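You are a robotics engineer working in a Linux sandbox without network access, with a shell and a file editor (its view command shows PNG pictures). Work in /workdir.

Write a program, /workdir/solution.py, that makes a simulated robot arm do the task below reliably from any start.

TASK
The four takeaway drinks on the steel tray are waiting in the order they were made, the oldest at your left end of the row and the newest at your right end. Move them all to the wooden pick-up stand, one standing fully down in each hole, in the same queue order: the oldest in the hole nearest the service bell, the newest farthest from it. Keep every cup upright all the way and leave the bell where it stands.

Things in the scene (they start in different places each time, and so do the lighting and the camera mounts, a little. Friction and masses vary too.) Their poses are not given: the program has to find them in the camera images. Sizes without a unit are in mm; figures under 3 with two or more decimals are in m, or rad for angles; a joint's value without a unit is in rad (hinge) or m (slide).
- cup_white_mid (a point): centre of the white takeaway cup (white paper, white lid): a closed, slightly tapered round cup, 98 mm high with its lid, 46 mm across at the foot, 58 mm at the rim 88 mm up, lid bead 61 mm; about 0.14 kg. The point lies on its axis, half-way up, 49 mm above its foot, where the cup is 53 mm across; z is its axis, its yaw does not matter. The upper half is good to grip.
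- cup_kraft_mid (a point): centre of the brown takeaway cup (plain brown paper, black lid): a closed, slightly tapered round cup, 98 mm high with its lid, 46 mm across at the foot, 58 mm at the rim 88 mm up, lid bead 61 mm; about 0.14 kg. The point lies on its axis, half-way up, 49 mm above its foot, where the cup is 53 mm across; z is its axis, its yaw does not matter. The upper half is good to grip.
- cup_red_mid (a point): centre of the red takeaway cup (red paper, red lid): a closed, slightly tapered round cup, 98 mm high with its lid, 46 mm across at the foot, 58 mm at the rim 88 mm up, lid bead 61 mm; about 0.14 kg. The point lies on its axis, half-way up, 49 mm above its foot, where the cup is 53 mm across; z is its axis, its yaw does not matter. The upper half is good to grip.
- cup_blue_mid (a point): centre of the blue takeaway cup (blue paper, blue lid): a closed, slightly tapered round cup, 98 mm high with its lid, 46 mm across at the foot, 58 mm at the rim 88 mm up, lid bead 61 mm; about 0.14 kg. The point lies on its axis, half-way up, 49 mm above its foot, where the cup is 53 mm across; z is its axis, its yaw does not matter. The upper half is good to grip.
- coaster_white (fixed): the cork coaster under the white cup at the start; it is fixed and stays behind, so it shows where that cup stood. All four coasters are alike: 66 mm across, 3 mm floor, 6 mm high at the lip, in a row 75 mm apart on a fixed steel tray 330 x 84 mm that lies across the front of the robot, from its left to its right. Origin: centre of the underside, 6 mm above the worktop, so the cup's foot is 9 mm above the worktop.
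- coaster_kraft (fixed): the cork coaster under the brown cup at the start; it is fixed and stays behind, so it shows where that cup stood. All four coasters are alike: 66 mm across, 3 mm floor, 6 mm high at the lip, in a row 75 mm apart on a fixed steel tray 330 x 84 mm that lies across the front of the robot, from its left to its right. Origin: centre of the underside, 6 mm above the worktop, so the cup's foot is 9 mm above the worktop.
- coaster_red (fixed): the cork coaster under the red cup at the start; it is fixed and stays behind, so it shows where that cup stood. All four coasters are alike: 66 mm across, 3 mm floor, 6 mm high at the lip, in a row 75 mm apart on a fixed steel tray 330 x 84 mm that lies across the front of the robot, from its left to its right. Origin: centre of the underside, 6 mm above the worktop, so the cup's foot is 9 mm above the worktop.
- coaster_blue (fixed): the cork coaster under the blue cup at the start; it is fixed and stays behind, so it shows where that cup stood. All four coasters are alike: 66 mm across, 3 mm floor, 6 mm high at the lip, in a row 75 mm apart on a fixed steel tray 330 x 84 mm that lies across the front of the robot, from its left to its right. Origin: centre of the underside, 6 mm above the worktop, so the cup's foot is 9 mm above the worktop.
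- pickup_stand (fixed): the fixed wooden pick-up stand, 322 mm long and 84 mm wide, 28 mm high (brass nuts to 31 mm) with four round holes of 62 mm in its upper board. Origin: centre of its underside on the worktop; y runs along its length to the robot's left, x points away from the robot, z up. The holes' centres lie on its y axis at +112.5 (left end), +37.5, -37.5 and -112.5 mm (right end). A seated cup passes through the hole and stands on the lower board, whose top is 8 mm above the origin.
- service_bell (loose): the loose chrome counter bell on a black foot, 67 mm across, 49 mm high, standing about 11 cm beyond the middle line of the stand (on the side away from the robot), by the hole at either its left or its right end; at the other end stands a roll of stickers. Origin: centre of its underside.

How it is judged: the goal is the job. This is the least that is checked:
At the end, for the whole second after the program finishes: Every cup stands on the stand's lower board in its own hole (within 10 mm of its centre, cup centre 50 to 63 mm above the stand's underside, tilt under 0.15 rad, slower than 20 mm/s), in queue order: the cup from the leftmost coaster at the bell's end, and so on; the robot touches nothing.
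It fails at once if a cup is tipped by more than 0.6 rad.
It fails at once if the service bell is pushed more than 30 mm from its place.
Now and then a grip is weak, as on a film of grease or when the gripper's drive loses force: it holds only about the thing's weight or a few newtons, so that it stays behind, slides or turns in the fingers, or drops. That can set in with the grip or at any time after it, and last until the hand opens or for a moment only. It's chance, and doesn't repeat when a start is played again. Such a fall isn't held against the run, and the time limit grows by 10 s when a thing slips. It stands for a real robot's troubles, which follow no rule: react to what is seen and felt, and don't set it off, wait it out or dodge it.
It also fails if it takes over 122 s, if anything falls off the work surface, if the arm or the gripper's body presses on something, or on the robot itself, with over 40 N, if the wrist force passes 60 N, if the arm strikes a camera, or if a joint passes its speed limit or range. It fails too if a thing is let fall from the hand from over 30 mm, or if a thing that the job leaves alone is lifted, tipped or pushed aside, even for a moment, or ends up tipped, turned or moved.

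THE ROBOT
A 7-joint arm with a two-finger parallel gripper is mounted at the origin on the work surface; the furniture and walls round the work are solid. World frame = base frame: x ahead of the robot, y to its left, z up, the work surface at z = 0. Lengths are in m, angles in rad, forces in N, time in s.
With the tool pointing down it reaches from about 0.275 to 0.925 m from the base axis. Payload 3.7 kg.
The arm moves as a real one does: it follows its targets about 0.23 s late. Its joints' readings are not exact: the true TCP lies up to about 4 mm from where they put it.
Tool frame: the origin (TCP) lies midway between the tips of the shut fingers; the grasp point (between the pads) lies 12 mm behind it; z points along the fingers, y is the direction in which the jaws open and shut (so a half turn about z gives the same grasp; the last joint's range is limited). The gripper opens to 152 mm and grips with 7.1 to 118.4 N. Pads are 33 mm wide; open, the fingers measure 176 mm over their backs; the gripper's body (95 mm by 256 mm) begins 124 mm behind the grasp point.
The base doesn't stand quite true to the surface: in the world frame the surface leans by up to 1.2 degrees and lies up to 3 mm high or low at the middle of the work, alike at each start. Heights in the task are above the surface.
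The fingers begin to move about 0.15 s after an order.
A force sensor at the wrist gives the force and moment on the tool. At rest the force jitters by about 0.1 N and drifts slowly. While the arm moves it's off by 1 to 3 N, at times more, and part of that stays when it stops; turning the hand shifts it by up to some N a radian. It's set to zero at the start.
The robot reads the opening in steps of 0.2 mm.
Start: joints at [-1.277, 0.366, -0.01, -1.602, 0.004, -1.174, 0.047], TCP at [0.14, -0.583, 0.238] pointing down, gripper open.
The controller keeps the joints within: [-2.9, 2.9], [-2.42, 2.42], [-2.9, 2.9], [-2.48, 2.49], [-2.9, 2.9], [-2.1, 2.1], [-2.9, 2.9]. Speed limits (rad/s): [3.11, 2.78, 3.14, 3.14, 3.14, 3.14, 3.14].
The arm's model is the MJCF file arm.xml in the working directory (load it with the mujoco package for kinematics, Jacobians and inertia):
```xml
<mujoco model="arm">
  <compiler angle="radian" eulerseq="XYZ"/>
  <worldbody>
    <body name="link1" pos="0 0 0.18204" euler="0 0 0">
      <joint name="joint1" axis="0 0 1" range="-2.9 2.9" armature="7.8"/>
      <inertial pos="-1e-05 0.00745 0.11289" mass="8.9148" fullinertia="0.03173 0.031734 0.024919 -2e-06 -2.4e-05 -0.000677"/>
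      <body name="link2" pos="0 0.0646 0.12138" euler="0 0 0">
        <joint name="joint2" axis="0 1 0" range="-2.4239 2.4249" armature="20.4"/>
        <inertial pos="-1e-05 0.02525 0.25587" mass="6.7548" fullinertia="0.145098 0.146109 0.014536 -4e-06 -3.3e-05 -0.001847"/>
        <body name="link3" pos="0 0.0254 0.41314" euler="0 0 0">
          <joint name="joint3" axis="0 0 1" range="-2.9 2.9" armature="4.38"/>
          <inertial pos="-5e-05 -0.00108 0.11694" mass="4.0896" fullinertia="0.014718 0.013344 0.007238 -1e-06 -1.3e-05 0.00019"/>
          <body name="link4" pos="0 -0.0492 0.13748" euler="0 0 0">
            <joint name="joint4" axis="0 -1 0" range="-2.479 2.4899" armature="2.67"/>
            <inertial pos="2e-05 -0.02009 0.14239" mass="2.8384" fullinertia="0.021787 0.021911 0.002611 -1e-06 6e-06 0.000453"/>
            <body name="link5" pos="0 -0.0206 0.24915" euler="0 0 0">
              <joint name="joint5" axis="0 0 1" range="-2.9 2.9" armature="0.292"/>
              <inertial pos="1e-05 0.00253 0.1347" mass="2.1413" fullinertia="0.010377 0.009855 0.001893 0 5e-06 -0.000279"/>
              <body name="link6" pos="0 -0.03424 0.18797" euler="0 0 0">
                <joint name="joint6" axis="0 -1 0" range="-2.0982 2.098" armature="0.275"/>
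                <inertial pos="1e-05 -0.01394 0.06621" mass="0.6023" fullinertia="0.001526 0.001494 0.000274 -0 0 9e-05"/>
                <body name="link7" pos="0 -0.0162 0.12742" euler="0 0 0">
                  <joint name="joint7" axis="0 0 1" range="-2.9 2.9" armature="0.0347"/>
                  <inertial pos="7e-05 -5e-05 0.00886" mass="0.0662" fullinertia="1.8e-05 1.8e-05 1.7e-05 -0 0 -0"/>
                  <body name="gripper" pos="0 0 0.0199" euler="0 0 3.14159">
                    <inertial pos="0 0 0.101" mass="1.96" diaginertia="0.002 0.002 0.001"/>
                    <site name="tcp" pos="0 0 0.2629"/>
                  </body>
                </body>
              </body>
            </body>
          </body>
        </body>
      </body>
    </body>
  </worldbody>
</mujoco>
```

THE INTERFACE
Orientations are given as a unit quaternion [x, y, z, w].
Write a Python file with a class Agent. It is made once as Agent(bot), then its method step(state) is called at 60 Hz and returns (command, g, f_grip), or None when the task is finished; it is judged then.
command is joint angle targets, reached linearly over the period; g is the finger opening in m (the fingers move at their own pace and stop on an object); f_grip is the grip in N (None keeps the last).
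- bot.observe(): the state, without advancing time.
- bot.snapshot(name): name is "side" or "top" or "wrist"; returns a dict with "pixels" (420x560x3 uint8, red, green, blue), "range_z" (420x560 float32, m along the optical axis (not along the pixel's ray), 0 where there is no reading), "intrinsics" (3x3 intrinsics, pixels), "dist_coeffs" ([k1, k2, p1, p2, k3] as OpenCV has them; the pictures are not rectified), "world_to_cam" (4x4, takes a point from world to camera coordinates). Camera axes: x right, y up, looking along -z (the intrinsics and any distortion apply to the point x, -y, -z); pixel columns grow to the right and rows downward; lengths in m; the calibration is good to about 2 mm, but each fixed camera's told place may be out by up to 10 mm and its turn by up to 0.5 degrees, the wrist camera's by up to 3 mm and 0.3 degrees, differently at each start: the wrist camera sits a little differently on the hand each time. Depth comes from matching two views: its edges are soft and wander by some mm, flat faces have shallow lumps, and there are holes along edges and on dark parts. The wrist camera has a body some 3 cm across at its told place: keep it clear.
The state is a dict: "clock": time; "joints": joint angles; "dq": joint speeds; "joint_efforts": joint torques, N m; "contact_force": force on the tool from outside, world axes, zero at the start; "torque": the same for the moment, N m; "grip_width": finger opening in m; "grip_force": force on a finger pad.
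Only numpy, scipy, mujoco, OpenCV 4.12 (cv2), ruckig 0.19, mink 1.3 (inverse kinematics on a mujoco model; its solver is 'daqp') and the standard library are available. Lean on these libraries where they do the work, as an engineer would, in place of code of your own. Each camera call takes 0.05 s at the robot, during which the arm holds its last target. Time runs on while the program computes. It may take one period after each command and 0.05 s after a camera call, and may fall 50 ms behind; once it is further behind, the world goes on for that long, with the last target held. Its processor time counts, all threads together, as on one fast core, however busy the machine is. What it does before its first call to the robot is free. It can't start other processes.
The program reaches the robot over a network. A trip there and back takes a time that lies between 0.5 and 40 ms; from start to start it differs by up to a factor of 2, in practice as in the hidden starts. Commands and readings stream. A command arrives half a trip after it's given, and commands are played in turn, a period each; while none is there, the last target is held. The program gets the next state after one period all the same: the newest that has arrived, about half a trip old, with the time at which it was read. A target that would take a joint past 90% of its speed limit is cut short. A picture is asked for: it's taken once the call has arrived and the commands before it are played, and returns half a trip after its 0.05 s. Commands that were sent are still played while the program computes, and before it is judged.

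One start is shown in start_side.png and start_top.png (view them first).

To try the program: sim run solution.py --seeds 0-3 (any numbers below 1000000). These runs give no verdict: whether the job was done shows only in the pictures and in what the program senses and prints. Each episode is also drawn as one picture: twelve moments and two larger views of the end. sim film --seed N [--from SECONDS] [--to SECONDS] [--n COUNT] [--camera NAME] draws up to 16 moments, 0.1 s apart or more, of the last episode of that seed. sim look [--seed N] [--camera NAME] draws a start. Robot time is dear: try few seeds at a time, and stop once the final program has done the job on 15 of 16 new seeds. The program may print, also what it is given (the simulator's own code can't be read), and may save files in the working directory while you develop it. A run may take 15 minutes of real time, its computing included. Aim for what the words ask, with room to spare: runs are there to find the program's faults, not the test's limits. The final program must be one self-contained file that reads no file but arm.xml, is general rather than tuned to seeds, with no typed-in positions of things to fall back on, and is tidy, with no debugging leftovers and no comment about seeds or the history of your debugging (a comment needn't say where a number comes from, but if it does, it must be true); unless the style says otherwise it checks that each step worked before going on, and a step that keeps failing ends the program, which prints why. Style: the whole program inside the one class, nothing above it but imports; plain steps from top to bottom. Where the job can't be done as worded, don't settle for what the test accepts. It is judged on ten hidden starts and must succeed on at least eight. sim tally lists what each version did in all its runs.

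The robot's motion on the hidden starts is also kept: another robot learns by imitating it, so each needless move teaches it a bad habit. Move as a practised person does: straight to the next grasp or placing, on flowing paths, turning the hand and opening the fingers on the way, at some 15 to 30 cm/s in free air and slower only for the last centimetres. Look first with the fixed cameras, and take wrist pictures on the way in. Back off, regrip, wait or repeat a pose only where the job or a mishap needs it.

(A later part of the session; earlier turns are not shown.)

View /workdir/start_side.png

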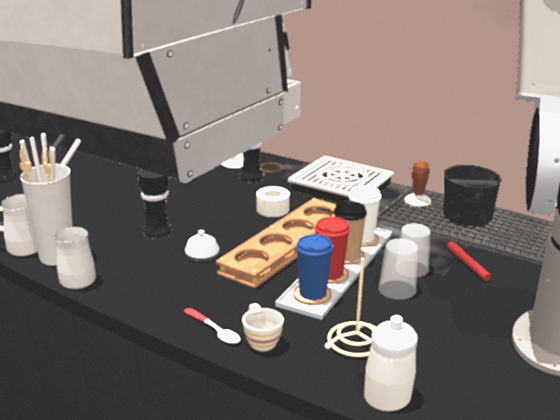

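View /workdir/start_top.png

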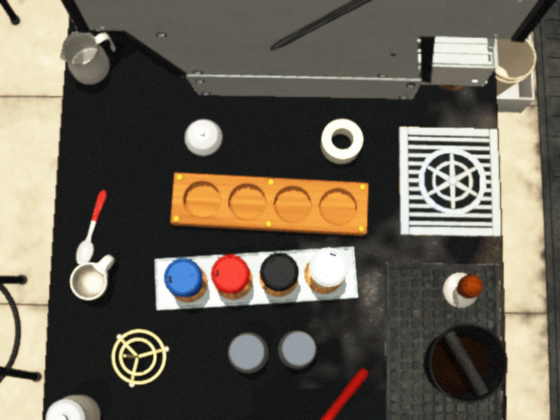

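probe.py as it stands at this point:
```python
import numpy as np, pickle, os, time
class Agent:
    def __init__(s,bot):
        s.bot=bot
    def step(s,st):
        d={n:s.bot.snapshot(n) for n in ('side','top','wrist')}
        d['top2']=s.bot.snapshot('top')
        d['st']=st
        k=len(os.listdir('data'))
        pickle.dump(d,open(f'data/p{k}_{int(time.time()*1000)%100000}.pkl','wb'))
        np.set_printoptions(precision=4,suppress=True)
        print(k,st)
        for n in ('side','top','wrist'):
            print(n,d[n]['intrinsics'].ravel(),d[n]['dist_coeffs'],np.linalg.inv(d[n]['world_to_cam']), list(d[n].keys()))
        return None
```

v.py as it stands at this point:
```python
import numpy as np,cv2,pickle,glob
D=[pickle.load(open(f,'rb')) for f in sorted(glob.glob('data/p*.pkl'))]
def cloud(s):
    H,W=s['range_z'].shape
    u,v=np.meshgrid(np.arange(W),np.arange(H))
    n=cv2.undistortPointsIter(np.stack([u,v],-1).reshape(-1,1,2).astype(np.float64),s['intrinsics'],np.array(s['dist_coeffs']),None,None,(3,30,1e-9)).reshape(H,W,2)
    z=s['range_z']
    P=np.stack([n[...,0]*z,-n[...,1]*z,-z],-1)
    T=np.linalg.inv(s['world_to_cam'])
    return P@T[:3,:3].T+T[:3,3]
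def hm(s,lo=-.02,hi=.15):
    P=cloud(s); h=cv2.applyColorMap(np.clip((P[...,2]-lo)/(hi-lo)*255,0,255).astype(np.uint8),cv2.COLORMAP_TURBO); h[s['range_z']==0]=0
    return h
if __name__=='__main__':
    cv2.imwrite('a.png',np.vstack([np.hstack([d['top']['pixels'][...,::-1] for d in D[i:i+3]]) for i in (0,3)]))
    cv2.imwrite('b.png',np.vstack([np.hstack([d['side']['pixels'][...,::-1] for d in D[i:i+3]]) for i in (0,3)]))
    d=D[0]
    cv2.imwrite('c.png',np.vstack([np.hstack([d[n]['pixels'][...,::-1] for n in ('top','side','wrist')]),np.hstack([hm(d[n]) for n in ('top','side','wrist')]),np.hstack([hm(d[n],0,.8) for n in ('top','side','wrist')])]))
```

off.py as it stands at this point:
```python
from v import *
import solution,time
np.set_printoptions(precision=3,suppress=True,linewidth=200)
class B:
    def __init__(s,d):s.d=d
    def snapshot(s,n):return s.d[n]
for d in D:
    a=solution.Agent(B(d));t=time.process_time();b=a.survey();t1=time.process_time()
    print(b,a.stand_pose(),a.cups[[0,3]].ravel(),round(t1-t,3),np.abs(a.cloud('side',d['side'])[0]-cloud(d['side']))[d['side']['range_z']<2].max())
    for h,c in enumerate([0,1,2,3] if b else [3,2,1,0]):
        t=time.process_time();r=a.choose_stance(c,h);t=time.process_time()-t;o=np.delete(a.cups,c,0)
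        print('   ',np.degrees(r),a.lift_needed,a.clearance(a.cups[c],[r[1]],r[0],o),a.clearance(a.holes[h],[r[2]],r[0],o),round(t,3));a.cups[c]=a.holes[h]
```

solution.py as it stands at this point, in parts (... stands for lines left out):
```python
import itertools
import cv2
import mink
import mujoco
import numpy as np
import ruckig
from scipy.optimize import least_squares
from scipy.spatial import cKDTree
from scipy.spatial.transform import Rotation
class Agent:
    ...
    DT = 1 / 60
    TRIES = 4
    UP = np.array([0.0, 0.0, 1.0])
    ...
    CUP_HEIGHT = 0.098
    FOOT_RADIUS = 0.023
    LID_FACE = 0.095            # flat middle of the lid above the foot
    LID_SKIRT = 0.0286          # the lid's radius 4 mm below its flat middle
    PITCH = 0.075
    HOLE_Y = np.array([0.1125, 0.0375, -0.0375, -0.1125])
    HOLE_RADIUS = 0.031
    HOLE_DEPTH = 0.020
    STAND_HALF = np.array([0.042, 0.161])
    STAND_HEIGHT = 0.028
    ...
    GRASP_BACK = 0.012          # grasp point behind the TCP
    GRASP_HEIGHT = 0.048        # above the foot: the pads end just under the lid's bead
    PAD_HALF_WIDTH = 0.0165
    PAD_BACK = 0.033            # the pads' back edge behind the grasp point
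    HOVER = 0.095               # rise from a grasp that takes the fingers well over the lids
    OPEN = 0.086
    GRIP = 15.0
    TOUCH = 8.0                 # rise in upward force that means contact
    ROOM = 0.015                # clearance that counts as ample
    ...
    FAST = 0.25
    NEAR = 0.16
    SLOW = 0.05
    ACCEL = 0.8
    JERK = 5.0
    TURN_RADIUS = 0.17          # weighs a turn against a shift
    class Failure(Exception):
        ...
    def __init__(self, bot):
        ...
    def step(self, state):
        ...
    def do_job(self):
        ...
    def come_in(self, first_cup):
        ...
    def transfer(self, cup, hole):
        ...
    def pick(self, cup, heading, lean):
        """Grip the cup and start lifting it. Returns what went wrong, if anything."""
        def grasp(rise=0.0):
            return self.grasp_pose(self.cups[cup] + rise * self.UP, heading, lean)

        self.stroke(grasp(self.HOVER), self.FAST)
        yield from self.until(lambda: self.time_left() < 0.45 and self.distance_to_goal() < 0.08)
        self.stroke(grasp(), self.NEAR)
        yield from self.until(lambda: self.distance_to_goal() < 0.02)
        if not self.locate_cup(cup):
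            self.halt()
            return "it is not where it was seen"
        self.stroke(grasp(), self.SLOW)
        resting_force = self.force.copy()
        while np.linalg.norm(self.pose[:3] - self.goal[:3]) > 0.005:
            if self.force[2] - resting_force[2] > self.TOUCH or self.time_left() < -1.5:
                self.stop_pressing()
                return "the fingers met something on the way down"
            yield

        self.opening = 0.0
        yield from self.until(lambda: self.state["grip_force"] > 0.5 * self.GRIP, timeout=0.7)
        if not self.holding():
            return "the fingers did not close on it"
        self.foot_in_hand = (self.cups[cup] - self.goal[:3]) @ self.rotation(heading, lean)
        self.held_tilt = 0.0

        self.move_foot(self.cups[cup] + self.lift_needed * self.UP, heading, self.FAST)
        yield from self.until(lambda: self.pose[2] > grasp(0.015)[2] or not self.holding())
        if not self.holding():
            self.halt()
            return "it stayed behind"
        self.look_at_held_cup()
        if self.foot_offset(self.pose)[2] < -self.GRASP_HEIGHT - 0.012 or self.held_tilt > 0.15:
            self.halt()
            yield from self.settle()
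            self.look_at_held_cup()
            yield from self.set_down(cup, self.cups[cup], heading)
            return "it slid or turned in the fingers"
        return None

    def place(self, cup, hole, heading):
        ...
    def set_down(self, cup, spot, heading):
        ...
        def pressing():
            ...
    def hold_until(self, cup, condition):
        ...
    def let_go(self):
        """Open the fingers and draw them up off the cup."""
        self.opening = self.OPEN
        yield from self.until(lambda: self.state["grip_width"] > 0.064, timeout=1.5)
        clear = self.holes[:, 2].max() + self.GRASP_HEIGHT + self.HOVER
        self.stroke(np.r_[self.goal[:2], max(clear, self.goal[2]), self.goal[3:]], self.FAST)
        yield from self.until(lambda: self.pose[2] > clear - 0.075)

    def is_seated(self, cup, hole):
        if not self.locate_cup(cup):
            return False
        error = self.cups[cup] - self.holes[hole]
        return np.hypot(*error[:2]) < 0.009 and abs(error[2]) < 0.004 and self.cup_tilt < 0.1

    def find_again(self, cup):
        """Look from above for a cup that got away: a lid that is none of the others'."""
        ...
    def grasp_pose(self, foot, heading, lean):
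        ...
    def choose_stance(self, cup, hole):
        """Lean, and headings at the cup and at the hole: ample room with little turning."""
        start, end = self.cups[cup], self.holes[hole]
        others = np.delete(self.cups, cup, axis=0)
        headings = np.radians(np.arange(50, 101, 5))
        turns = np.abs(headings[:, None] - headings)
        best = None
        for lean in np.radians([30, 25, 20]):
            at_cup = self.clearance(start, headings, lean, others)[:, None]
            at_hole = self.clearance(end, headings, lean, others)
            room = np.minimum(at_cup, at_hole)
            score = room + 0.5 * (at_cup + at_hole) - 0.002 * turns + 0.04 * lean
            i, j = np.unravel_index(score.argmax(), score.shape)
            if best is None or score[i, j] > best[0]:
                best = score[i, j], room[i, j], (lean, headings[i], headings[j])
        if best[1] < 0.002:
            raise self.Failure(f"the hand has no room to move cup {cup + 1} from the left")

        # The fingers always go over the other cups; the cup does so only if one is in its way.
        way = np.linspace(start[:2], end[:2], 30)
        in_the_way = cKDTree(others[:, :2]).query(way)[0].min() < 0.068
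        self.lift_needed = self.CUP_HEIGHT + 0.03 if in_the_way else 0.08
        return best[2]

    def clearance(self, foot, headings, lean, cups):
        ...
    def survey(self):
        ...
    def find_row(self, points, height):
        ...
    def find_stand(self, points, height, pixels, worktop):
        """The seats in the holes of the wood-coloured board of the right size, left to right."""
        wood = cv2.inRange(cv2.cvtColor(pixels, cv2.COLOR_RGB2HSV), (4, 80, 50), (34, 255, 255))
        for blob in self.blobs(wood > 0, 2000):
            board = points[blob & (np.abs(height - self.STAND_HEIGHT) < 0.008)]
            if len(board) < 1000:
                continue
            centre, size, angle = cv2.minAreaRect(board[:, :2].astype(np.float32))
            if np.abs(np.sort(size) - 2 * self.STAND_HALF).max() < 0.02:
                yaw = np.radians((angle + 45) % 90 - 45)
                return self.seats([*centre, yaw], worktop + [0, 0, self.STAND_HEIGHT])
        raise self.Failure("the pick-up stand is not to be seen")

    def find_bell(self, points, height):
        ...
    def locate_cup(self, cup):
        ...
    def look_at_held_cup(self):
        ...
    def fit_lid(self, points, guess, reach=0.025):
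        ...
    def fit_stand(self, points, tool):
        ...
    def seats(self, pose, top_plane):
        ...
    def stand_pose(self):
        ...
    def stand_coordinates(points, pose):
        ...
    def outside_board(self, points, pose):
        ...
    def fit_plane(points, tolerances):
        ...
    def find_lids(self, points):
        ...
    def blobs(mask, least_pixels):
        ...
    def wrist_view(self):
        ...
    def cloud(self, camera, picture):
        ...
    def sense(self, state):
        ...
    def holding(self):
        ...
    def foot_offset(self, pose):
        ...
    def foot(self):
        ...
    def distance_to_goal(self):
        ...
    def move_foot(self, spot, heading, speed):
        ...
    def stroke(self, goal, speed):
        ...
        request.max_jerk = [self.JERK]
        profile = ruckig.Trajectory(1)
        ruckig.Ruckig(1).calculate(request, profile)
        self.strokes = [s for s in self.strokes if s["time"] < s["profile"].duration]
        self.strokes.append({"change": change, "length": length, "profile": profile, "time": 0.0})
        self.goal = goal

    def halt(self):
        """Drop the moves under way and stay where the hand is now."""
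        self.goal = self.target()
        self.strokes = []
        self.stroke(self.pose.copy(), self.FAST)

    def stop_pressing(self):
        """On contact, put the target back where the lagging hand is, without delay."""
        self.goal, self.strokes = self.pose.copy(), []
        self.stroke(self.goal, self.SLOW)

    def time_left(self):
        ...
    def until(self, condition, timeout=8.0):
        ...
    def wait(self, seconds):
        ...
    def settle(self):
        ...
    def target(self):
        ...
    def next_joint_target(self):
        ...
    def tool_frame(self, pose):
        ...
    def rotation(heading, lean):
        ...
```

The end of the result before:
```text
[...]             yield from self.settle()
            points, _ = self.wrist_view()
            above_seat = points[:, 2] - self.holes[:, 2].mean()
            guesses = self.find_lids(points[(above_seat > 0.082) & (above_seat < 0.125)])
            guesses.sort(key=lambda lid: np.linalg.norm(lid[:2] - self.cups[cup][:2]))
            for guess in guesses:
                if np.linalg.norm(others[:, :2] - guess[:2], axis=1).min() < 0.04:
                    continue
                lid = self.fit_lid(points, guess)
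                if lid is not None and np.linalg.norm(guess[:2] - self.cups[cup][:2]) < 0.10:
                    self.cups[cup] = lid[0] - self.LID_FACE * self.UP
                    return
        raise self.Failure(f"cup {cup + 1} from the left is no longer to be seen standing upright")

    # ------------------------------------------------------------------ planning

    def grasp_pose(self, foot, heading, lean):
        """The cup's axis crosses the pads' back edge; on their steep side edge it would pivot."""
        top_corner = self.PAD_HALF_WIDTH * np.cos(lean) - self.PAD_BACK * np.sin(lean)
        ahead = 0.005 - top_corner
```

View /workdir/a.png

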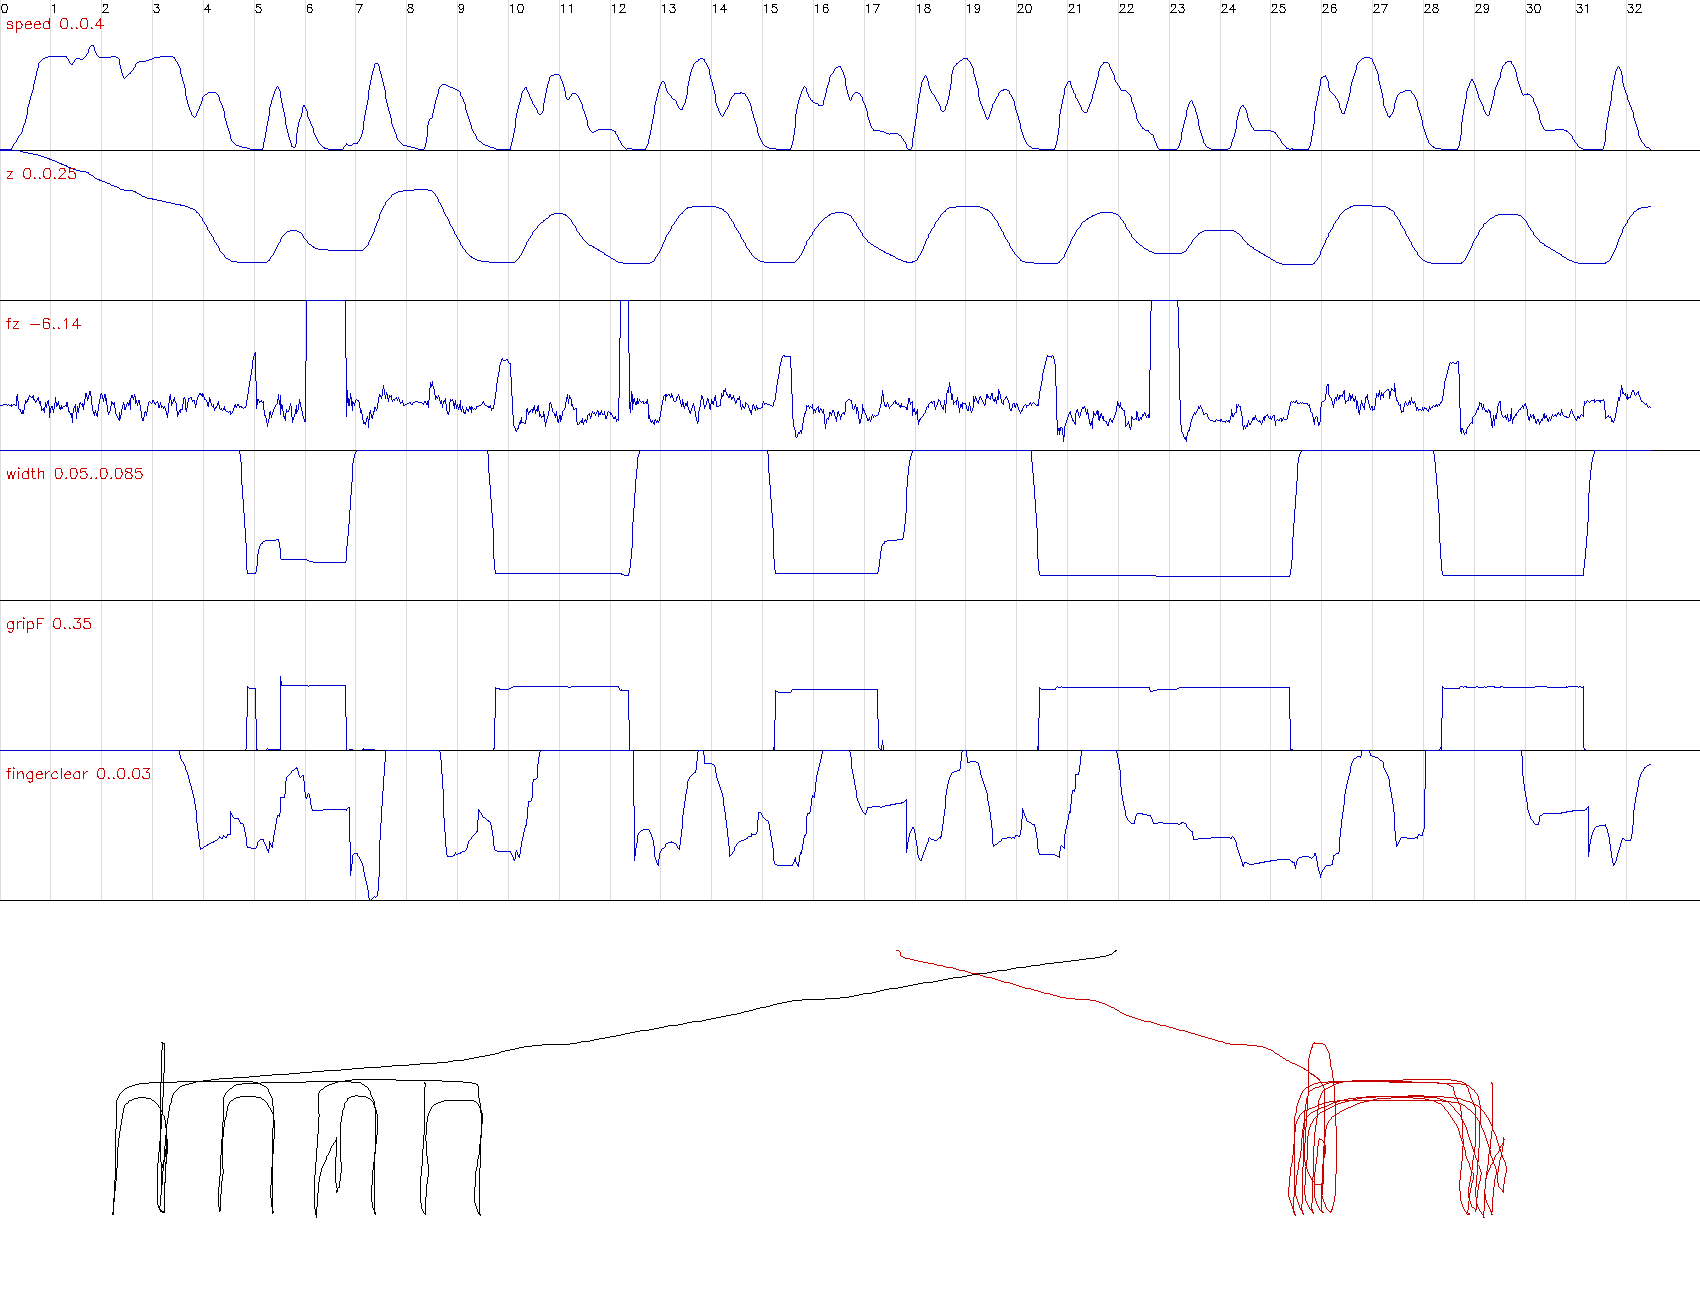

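```bash
cd /workdir; python - <<'E'
s=open('solution.py').read()
def rep(a,b):
    global s
    assert s.count(a)==1,(a,s.count(a));s=s.replace(a,b)
rep("""            self.halt()
            return "it stayed""","""            self.halt(self.target())
            return "it stayed""")
rep("""            self.halt()
            yield from self.settle()""","""            self.halt(self.target())
            yield from self.settle()""")
s=s.replace("self.halt()","self.halt(self.pose)")
rep('''    def halt(self):
        """Drop the moves under way and stay where the hand is now."""
        self.goal = self.target()
        self.strokes = []
        self.stroke(self.pose.copy(), self.FAST)
''','''    def halt(self, pose):
        """Drop the moves under way and come to rest at a pose on the path."""
        self.goal, self.strokes = self.target(), []
        self.stroke(pose.copy(), self.FAST)
''')
rep("abs(error[2]) < 0.004","abs(error[2]) < 0.006")
rep("""    def is_seated(self, cup, hole):
""","""    def is_seated(self, cup, hole):
        \"\"\"See whether the released cup stands upright and fully down in its hole.\"\"\"
""")
open('solution.py','w').write(s)
E
awk 'length>104' solution.py; sim run solution.py --seeds 100-107 | tee f1.txt
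```

```text
            beside = np.hypot(x, y) - np.interp(z, [0.0, 0.084, 0.086], [self.FOOT_RADIUS, 0.029, 0.0305])
seed 100: ran (1.56 s)
  peaks (forces smoothed over 0.04 s; joint_speed as a share of its limit): {'wrist_N': 0.02, 'joint_speed': 0.0}
  printed:
    Stopped: the pick-up stand is not to be seen.
seed 101: ran (28.37 s)
  peaks (forces smoothed over 0.04 s; joint_speed as a share of its limit): {'wrist_N': 18.6, 'joint_speed': 0.53}
  printed:
    Done: all four cups stand in their holes in queue order.
seed 102: ran (34.78 s)
  peaks (forces smoothed over 0.04 s; joint_speed as a share of its limit): {'wrist_N': 9.7, 'joint_speed': 0.54}
  printed:
    Cup 2 from the left: it slid or turned in the fingers.
    Done: all four cups stand in their holes in queue order.
seed 103: ran (27.77 s, 0.05 s of it while the program computed)
  peaks (forces smoothed over 0.04 s; joint_speed as a share of its limit): {'wrist_N': 10.46, 'joint_speed': 0.52}
  printed:
    Done: all four cups stand in their holes in queue order.
seed 104: ran (28.37 s)
  peaks (forces smoothed over 0.04 s; joint_speed as a share of its limit): {'wrist_N': 10.98, 'joint_speed': 0.55}
  printed:
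    Done: all four cups stand in their holes in queue order.
seed 105: ran (28.51 s)
  peaks (forces smoothed over 0.04 s; joint_speed as a share of its limit): {'wrist_N': 8.01, 'joint_speed': 0.54}
  printed:
    Done: all four cups stand in their holes in queue order.
seed 106: ran (28.72 s)
  peaks (forces smoothed over 0.04 s; joint_speed as a share of its limit): {'wrist_N': 9.91, 'joint_speed': 0.54}
  printed:
    Done: all four cups stand in their holes in queue order.
seed 107: ran (27.33 s)
  peaks (forces smoothed over 0.04 s; joint_speed as a share of its limit): {'wrist_N': 7.17, 'joint_speed': 0.53}
  printed:
    Done: all four cups stand in their holes in queue order.
seed 101 drawn, picture: /workdir/pics/film_36_101.png
seed 102 drawn, picture: /workdir/pics/film_36_102.png
seed 103 drawn, picture: /workdir/pics/film_36_103.png
seed 104 drawn, picture: /workdir/pics/film_36_104.png
seed 105 drawn, picture: /workdir/pics/film_36_105.png
seed 106 drawn, picture: /workdir/pics/film_36_106.png
seed 107 drawn, picture: /workdir/pics/film_36_107.png
8 run
```

```bash
cd /workdir; cat > probe.py <<'E'
import pickle, time, os
class Agent:
    def __init__(s,bot): s.bot=bot
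    def step(s,st):
        d={'top':s.bot.snapshot('top'),'top2':s.bot.snapshot('top')}
        n=f'data/q{time.time_ns()%10**12}.pkl';pickle.dump(d,open(n,'wb'));print(n)
E
sim run probe.py --seeds 100 | grep data/ ; sim run probe.py --seeds 200-222 >/dev/null; cat > q.py <<'E'
from v import *
import solution
F=sorted(glob.glob('data/q*'));ims=[]
class B:
    def __init__(s,d):s.d=d
    def snapshot(s,n):return s.d
for i,f in enumerate(F):
    d=pickle.load(open(f,'rb'));o=[]
    for k in('top','top2'):
        a=solution.Agent(B(d[k]));a.TRIES=1
        try:
            b=a.survey();r=[];o.append('L' if b else 'R');sp=a.stand_pose()
            for h,c in enumerate([0,1,2,3] if b else [3,2,1,0]):
                s=a.choose_stance(c,h);ot=np.delete(a.cups,c,0);r.append((*np.degrees(s).round().astype(int).tolist(),round(1000*min(a.clearance(a.cups[c],[s[1]],s[0],ot)[0],a.clearance(a.holes[h],[s[2]],s[0],ot)[0]))));a.cups[c]=a.holes[h]
        except a.Failure as e:o.append(str(e));r=sp=None
    print(i,o,r,None if sp is None else sp.round(3))
    ims.append(cv2.putText(d['top']['pixels'][70:350,100:440,::-1].copy(),f'{i} {o[0][:6]}',(5,20),0,.7,(0,255,0),2))
cv2.imwrite('a.png',np.vstack([np.hstack(ims[i:i+6]) for i in range(0,24,6)]))
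E
python q.py
```

View /workdir/a.png

```text
    data/q293114493796.pkl
0 ['the pick-up stand is not to be seen', 'the pick-up stand is not to be seen'] None None
1 ['L', 'L'] [(30, 80, 60, 15), (30, 80, 60, 7), (30, 75, 65, 8), (30, 65, 65, 7)] [0.577 0.031 0.015]
2 ['R', 'R'] [(30, 75, 75, 15), (30, 75, 75, 15), (30, 75, 75, 15), (30, 70, 70, 15)] [ 0.554 -0.045 -0.069]
3 ['L', 'L'] [(30, 80, 60, 15), (30, 75, 65, 7), (30, 75, 60, 5), (30, 60, 60, 4)] [ 0.574 -0.069  0.057]
4 ['L', 'L'] [(30, 85, 75, 15), (30, 80, 70, 11), (30, 85, 70, 9), (30, 65, 65, 7)] [ 0.574 -0.004  0.073]
5 ['L', 'L'] [(30, 80, 60, 15), (30, 75, 65, 8), (30, 75, 65, 10), (30, 65, 65, 11)] [0.58  0.008 0.019]
6 ['R', 'R'] [(30, 70, 65, 15), (30, 70, 70, 12), (30, 70, 70, 12), (30, 65, 65, 11)] [0.57  0.048 0.002]
7 ['the pick-up stand is not to be seen', 'the pick-up stand is not to be seen'] None None
8 ['L', 'L'] [(30, 75, 50, 15), (30, 85, 60, 9), (30, 80, 60, 9), (30, 65, 65, 12)] [ 0.572  0.015 -0.039]
9 ['R', 'R'] [(30, 65, 60, 15), (30, 70, 65, 12), (30, 65, 65, 13), (30, 70, 70, 14)] [ 0.572 -0.023 -0.033]
10 ['R', 'R'] [(30, 75, 60, 15), (30, 70, 65, 8), (30, 75, 60, 4), (30, 100, 100, 5)] [ 0.579 -0.051  0.074]
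11 ['L', 'L'] [(30, 85, 65, 15), (30, 75, 70, 15), (30, 80, 70, 15), (30, 70, 70, 15)] [ 0.561 -0.086 -0.016]
12 ['L', 'L'] [(30, 75, 65, 15), (30, 80, 70, 13), (30, 85, 70, 15), (30, 70, 70, 15)] [ 0.562 -0.047 -0.019]
13 ['the pick-up stand is not to be seen', 'the pick-up stand is not to be seen'] None None
14 ['L', 'the pick-up stand is not to be seen'] None None
15 ['the pick-up stand is not to be seen', 'the pick-up stand is not to be seen'] None None
16 ['L', 'L'] [(30, 85, 60, 15), (30, 80, 65, 12), (30, 85, 65, 13), (30, 65, 65, 13)] [ 0.57  -0.054 -0.034]
17 ['L', 'L'] [(30, 80, 65, 15), (30, 80, 65, 14), (30, 80, 75, 15), (30, 70, 70, 15)] [ 0.561  0.031 -0.053]
18 ['R', 'R'] [(30, 75, 60, 15), (30, 70, 65, 11), (30, 70, 65, 11), (30, 65, 65, 11)] [ 0.576 -0.032  0.02 ]
19 ['L', 'L'] [(30, 85, 60, 15), (30, 80, 65, 13), (30, 85, 70, 15), (30, 70, 70, 13)] [ 0.565 -0.052 -0.027]
20 ['L', 'the pick-up stand is not to be seen'] None None
21 ['the pick-up stand is not to be seen', 'the pick-up stand is not to be seen'] None None
22 ['the pick-up stand is not to be seen', 'the pick-up stand is not to be seen'] None None
23 ['the pick-up stand is not to be seen', 'the pick-up stand is not to be seen'] None None
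```

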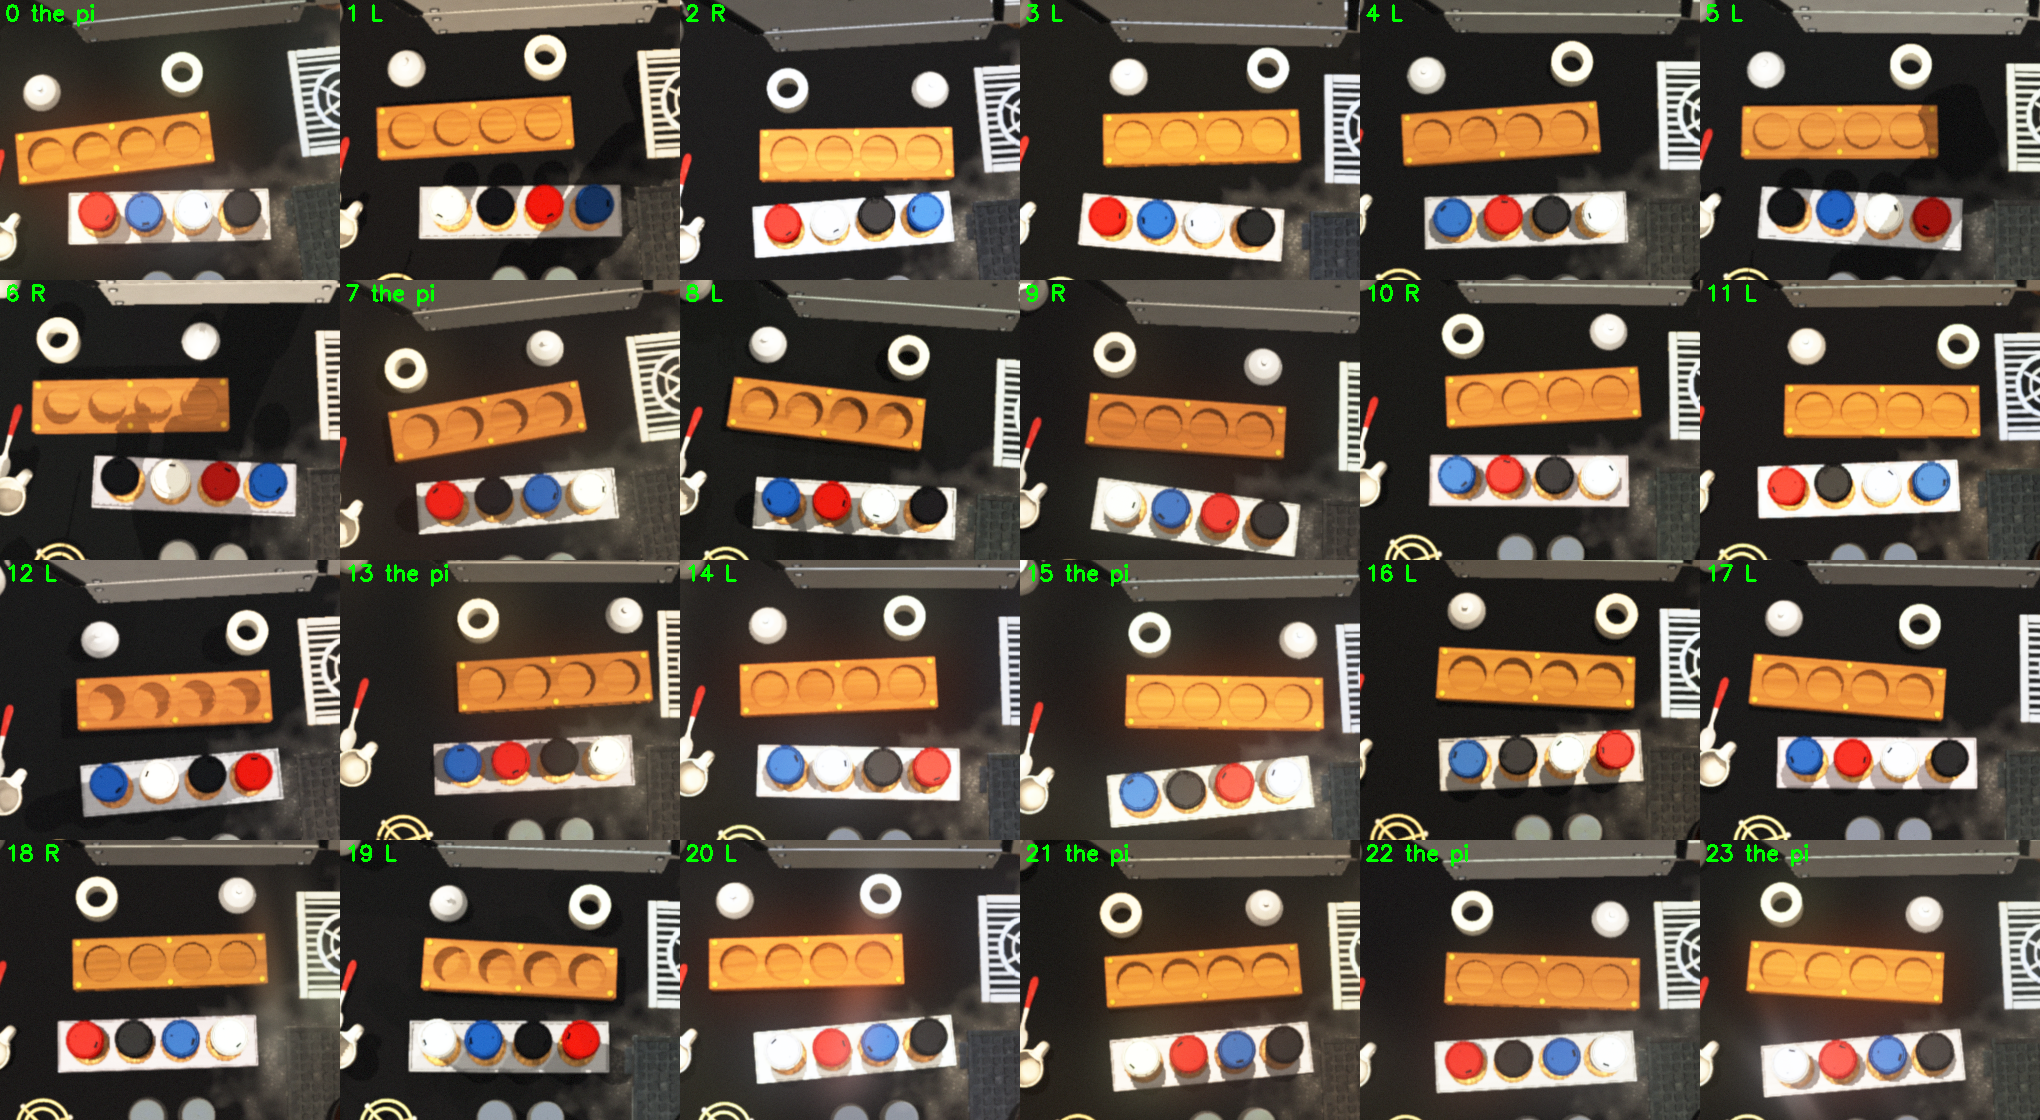

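```bash
cd /workdir; python - <<'E'
s=open('solution.py').read()
def rep(a,b):
    global s
    assert s.count(a)==1,(a,s.count(a));s=s.replace(a,b)
rep("""        for blob in self.blobs(wood > 0, 2000):
            board = points[blob & (np.abs(height - self.STAND_HEIGHT) < 0.008)]
            if len(board) < 1000:
                continue
            centre, size, angle = cv2.minAreaRect(board[:, :2].astype(np.float32))
""","""        level = np.abs(height - self.STAND_HEIGHT) < 0.009
        for board in self.blobs((wood > 0) & level, 1500):
            centre, size, angle = cv2.minAreaRect(points[board, :2].astype(np.float32))
""")
rep("(4, 80, 50), (34, 255, 255)","(3, 60, 40), (36, 255, 255)")
rep("""            beside = np.hypot(x, y) - np.interp(z, [0.0, 0.084, 0.086], [self.FOOT_RADIUS, 0.029, 0.0305])
            room = np.minimum(room, np.maximum(beside, z - self.CUP_HEIGHT))
""","""            radius = np.interp(z, [0.0, 0.084, 0.086], [self.FOOT_RADIUS, 0.029, 0.0305])
            room = np.minimum(room, np.maximum(np.hypot(x, y) - radius, z - self.CUP_HEIGHT))
""")
open('solution.py','w').write(s)
E
python q.py; python off.py | grep -E "True|False"
cat > m.py <<'E'
from v import *
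import solution
A=solution.Agent
class B:
    def __init__(s,d):s.d=d
    def snapshot(s,n):return s.d
S=[]
omar=cv2.minAreaRect
def mar(p):
    r=omar(p);S.append(sorted(r[1])+[len(p)]);return r
cv2.minAreaRect=mar
out=[]
for f in sorted(glob.glob('data/*')):
  for k in('top','top2'):
    a=A(B(pickle.load(open(f,'rb'))[k]));ofb=a.find_bell
    def fb(points,height):
        r=(height>.015)&(height<.065);P,H=points[r],height[r];l=a.stand_coordinates(P,a.stand_pose());o=[]
        for e in a.HOLE_Y[[0,-1]]:
            n=(abs(l-[.115,e])<[.055,.075]).all(1);rad=np.linalg.norm(l[n]-l[n].mean(0),axis=1);o.append((np.mean((rad<.012)&(H[n]>.025)),n.sum(),*(l[n].mean(0)-[0,e])))
        out.append(np.ravel(sorted(o)));return ofb(points,height)
    a.find_bell=fb;a.survey()
np.set_printoptions(precision=3,suppress=True)
print(np.min(S,0),np.max(S,0),len(S));print(np.min(out,0),np.max(out,0))
E
python m.py
cp solution.py keep.py; sed -i 's/\[30, 25, 20\]/[35, 30, 25]/; s/np.arange(50, 101, 5)/np.arange(50, 101, 2.5)/' solution.py; python q.py; cp keep.py solution.py
```

```text
0 ['L', 'L'] [(30, 75, 75, 15), (30, 75, 75, 15), (30, 80, 75, 15), (30, 70, 70, 15)] [0.554 0.031 0.009]
1 ['L', 'L'] [(30, 80, 55, 15), (30, 80, 60, 7), (30, 75, 65, 7), (30, 65, 65, 7)] [0.577 0.031 0.008]
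2 ['R', 'R'] [(30, 75, 75, 15), (30, 75, 75, 15), (30, 75, 75, 15), (30, 70, 70, 15)] [ 0.554 -0.045 -0.068]
3 ['L', 'L'] [(30, 80, 60, 15), (30, 75, 65, 7), (30, 75, 60, 5), (30, 60, 60, 4)] [ 0.574 -0.069  0.057]
4 ['L', 'L'] [(30, 85, 75, 15), (30, 80, 70, 11), (30, 85, 70, 9), (30, 65, 65, 7)] [ 0.574 -0.004  0.073]
5 ['L', 'L'] [(30, 80, 60, 15), (30, 75, 65, 8), (30, 75, 65, 10), (30, 65, 65, 11)] [0.58  0.008 0.019]
6 ['R', 'R'] [(30, 70, 65, 15), (30, 70, 70, 12), (30, 70, 70, 12), (30, 65, 65, 11)] [0.57  0.048 0.002]
7 ['R', 'R'] [(30, 70, 60, 15), (30, 70, 70, 9), (30, 70, 65, 8), (30, 65, 65, 5)] [ 0.571 -0.012  0.068]
8 ['L', 'L'] [(30, 75, 50, 15), (30, 85, 60, 9), (30, 80, 60, 9), (30, 65, 65, 11)] [ 0.572  0.016 -0.038]
9 ['R', 'R'] [(30, 65, 60, 15), (30, 70, 65, 12), (30, 65, 65, 13), (30, 70, 70, 13)] [ 0.572 -0.023 -0.031]
10 ['R', 'R'] [(30, 75, 60, 15), (30, 70, 65, 8), (30, 75, 60, 4), (30, 100, 100, 5)] [ 0.579 -0.051  0.071]
11 ['L', 'L'] [(30, 85, 65, 15), (30, 75, 70, 15), (30, 80, 70, 15), (30, 70, 70, 15)] [ 0.561 -0.087 -0.016]
12 ['L', 'L'] [(30, 75, 65, 15), (30, 80, 70, 13), (30, 85, 70, 15), (30, 70, 70, 15)] [ 0.562 -0.048 -0.023]
13 ['R', 'R'] [(30, 75, 60, 15), (30, 70, 70, 12), (30, 80, 65, 9), (30, 65, 65, 7)] [ 0.571 -0.087  0.046]
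14 ['L', 'L'] [(30, 80, 65, 15), (30, 75, 65, 9), (30, 80, 65, 9), (30, 65, 65, 7)] [0.568 0.011 0.05 ]
15 ['R', 'R'] [(30, 75, 60, 15), (30, 80, 65, 14), (30, 75, 70, 15), (30, 70, 70, 15)] [ 0.561 -0.08  -0.051]
16 ['L', 'L'] [(30, 85, 60, 15), (30, 80, 65, 12), (30, 85, 65, 13), (30, 65, 65, 13)] [ 0.57  -0.054 -0.034]
17 ['L', 'L'] [(30, 80, 65, 15), (30, 80, 65, 14), (30, 80, 75, 15), (30, 70, 70, 15)] [ 0.561  0.032 -0.054]
18 ['R', 'R'] [(30, 75, 60, 15), (30, 70, 65, 11), (30, 70, 65, 11), (30, 65, 65, 11)] [ 0.576 -0.032  0.02 ]
19 ['L', 'L'] [(30, 85, 60, 15), (30, 80, 65, 13), (30, 85, 70, 14), (30, 65, 65, 13)] [ 0.566 -0.052 -0.033]
20 ['L', 'L'] [(30, 85, 60, 15), (30, 90, 65, 9), (30, 85, 65, 9), (30, 65, 65, 10)] [0.574 0.036 0.028]
21 ['R', 'R'] [(30, 80, 70, 15), (30, 75, 70, 10), (30, 75, 65, 9), (30, 65, 65, 8)] [ 0.574 -0.045  0.056]
22 ['R', 'R'] [(30, 75, 65, 15), (30, 70, 70, 15), (30, 70, 70, 15), (30, 70, 70, 15)] [ 0.555 -0.064 -0.059]
23 ['R', 'R'] [(30, 75, 50, 15), (30, 75, 60, 11), (30, 80, 60, 11), (30, 65, 65, 15)] [ 0.577 -0.002 -0.069]
False [ 0.565 -0.002  0.064] [ 0.447  0.058  0.014  0.428 -0.164  0.012] 0.076 7.147865469137038e-05
False [ 0.575 -0.057 -0.091] [ 0.441  0.061  0.017  0.422 -0.162  0.014] 0.062 7.537308881855331e-05
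False [ 0.578 -0.085 -0.025] [ 0.421  0.049  0.01   0.423 -0.18   0.01 ] 0.062 7.856843566311777e-05
True [0.562 0.029 0.052] [ 0.415  0.113  0.008  0.431 -0.111  0.005] 0.063 7.200924036443457e-05
False [ 0.569 -0.059  0.075] [ 0.442  0.088  0.003  0.432 -0.138  0.001] 0.063 7.431615322661678e-05
False [ 0.555  0.046 -0.032] [ 0.439  0.078  0.001  0.421 -0.147 -0.   ] 0.064 7.365302618356218e-05
[   0.086    0.321 4687.   ] [   0.092    0.329 5349.   ] 60
[   0.    1047.       0.108   -0.016    0.138  783.       0.105   -0.021] [   0.002 1278.       0.116    0.017    0.219 1131.       0.115    0.014]
0 ['L', 'L'] [(35, 80, 80, 15), (35, 75, 75, 15), (35, 85, 78, 15), (35, 75, 75, 15)] [0.554 0.031 0.009]
1 ['L', 'L'] [(35, 78, 60, 15), (35, 78, 68, 9), (35, 75, 68, 8), (35, 65, 65, 8)] [0.577 0.031 0.008]
2 ['R', 'R'] [(35, 70, 70, 15), (35, 75, 75, 15), (35, 78, 78, 15), (35, 70, 70, 15)] [ 0.554 -0.045 -0.068]
3 ['L', 'L'] [(35, 85, 65, 15), (35, 75, 68, 8), (35, 82, 68, 6), (35, 63, 63, 3)] [ 0.574 -0.069  0.057]
4 ['L', 'L'] [(35, 90, 75, 15), (35, 80, 72, 11), (35, 90, 72, 9), (35, 68, 68, 7)] [ 0.574 -0.004  0.073]
5 ['L', 'L'] [(35, 85, 65, 15), (35, 78, 68, 10), (35, 75, 68, 10), (35, 68, 68, 10)] [0.58  0.008 0.019]
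6 ['R', 'R'] [(35, 72, 68, 15), (35, 70, 70, 13), (35, 70, 70, 13), (35, 70, 70, 13)] [0.57  0.048 0.002]
7 ['R', 'R'] [(35, 72, 58, 15), (35, 72, 72, 9), (35, 70, 68, 7), (35, 68, 68, 6)] [ 0.571 -0.012  0.068]
8 ['L', 'L'] [(35, 78, 55, 15), (35, 90, 65, 10), (35, 80, 65, 10), (35, 68, 68, 12)] [ 0.572  0.016 -0.038]
9 ['R', 'R'] [(35, 65, 63, 15), (35, 72, 68, 12), (35, 68, 68, 12), (35, 70, 70, 14)] [ 0.572 -0.023 -0.031]
10 ['R', 'R'] [(35, 78, 65, 15), (35, 70, 70, 7), (35, 78, 65, 5), (35, 65, 65, 4)] [ 0.579 -0.051  0.071]
11 ['L', 'L'] [(35, 85, 72, 15), (35, 82, 75, 15), (35, 88, 72, 15), (35, 72, 72, 15)] [ 0.561 -0.087 -0.016]
12 ['L', 'L'] [(35, 75, 68, 15), (35, 80, 70, 14), (35, 90, 72, 15), (35, 72, 72, 15)] [ 0.562 -0.048 -0.023]
13 ['R', 'R'] [(35, 78, 58, 15), (35, 75, 72, 12), (35, 80, 70, 9), (35, 68, 68, 8)] [ 0.571 -0.087  0.046]
14 ['L', 'L'] [(35, 80, 68, 15), (35, 82, 72, 10), (35, 80, 70, 8), (35, 68, 68, 8)] [0.568 0.011 0.05 ]
15 ['R', 'R'] [(35, 80, 65, 15), (35, 80, 70, 15), (35, 78, 75, 15), (35, 70, 70, 15)] [ 0.561 -0.08  -0.051]
16 ['L', 'L'] [(35, 92, 63, 15), (35, 80, 68, 12), (35, 82, 70, 14), (35, 70, 70, 13)] [ 0.57  -0.054 -0.034]
17 ['L', 'L'] [(35, 85, 68, 15), (35, 80, 70, 14), (35, 90, 80, 15), (35, 70, 70, 15)] [ 0.561  0.032 -0.054]
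18 ['R', 'R'] [(35, 78, 68, 15), (35, 72, 70, 12), (35, 72, 70, 10), (35, 68, 68, 10)] [ 0.576 -0.032  0.02 ]
19 ['L', 'L'] [(35, 90, 65, 15), (35, 85, 70, 14), (35, 82, 70, 15), (35, 70, 70, 15)] [ 0.566 -0.052 -0.033]
20 ['L', 'L'] [(35, 90, 65, 15), (35, 88, 68, 9), (35, 92, 68, 9), (35, 68, 68, 9)] [0.574 0.036 0.028]
21 ['R', 'R'] [(35, 82, 70, 15), (35, 75, 72, 11), (35, 78, 70, 8), (35, 68, 68, 8)] [ 0.574 -0.045  0.056]
22 ['R', 'R'] [(35, 78, 70, 15), (35, 75, 72, 15), (35, 72, 72, 15), (35, 70, 70, 15)] [ 0.555 -0.064 -0.059]
23 ['R', 'R'] [(35, 78, 55, 15), (35, 78, 65, 10), (35, 80, 65, 12), (35, 70, 70, 15)] [ 0.577 -0.002 -0.069]
```

```bash
cd /workdir; sed -i 's/np.arange(50, 101, 5)/np.arange(50, 91, 5)/; s/if best\[1\] < 0.002:/if best[1] < 0.0:/' solution.py; for s in 200 201 202 203 207 208 209 210 211; do sim look --seed $s --camera top; done | tee l.txt | head -2; python - <<'E'
import cv2,re,pickle,glob,numpy as np
F=sorted(glob.glob('data/q*'));I=[cv2.resize(pickle.load(open(f,'rb'))['top']['pixels'][...,::-1],(140,105),interpolation=3).astype(float) for f in F]
for p in re.findall(r'/\S+png',open('l.txt').read()):
    im=cv2.resize(cv2.imread(p),(140,105),interpolation=3).astype(float);c=[np.corrcoef(im.ravel(),i.ravel())[0,1] for i in I];print(p,np.argmax(c),round(max(c),2))
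E
```

```text
picture: /workdir/pics/look_2.png
picture: /workdir/pics/look_3.png
/workdir/pics/look_2.png 3 1.0
/workdir/pics/look_3.png 2 1.0
```

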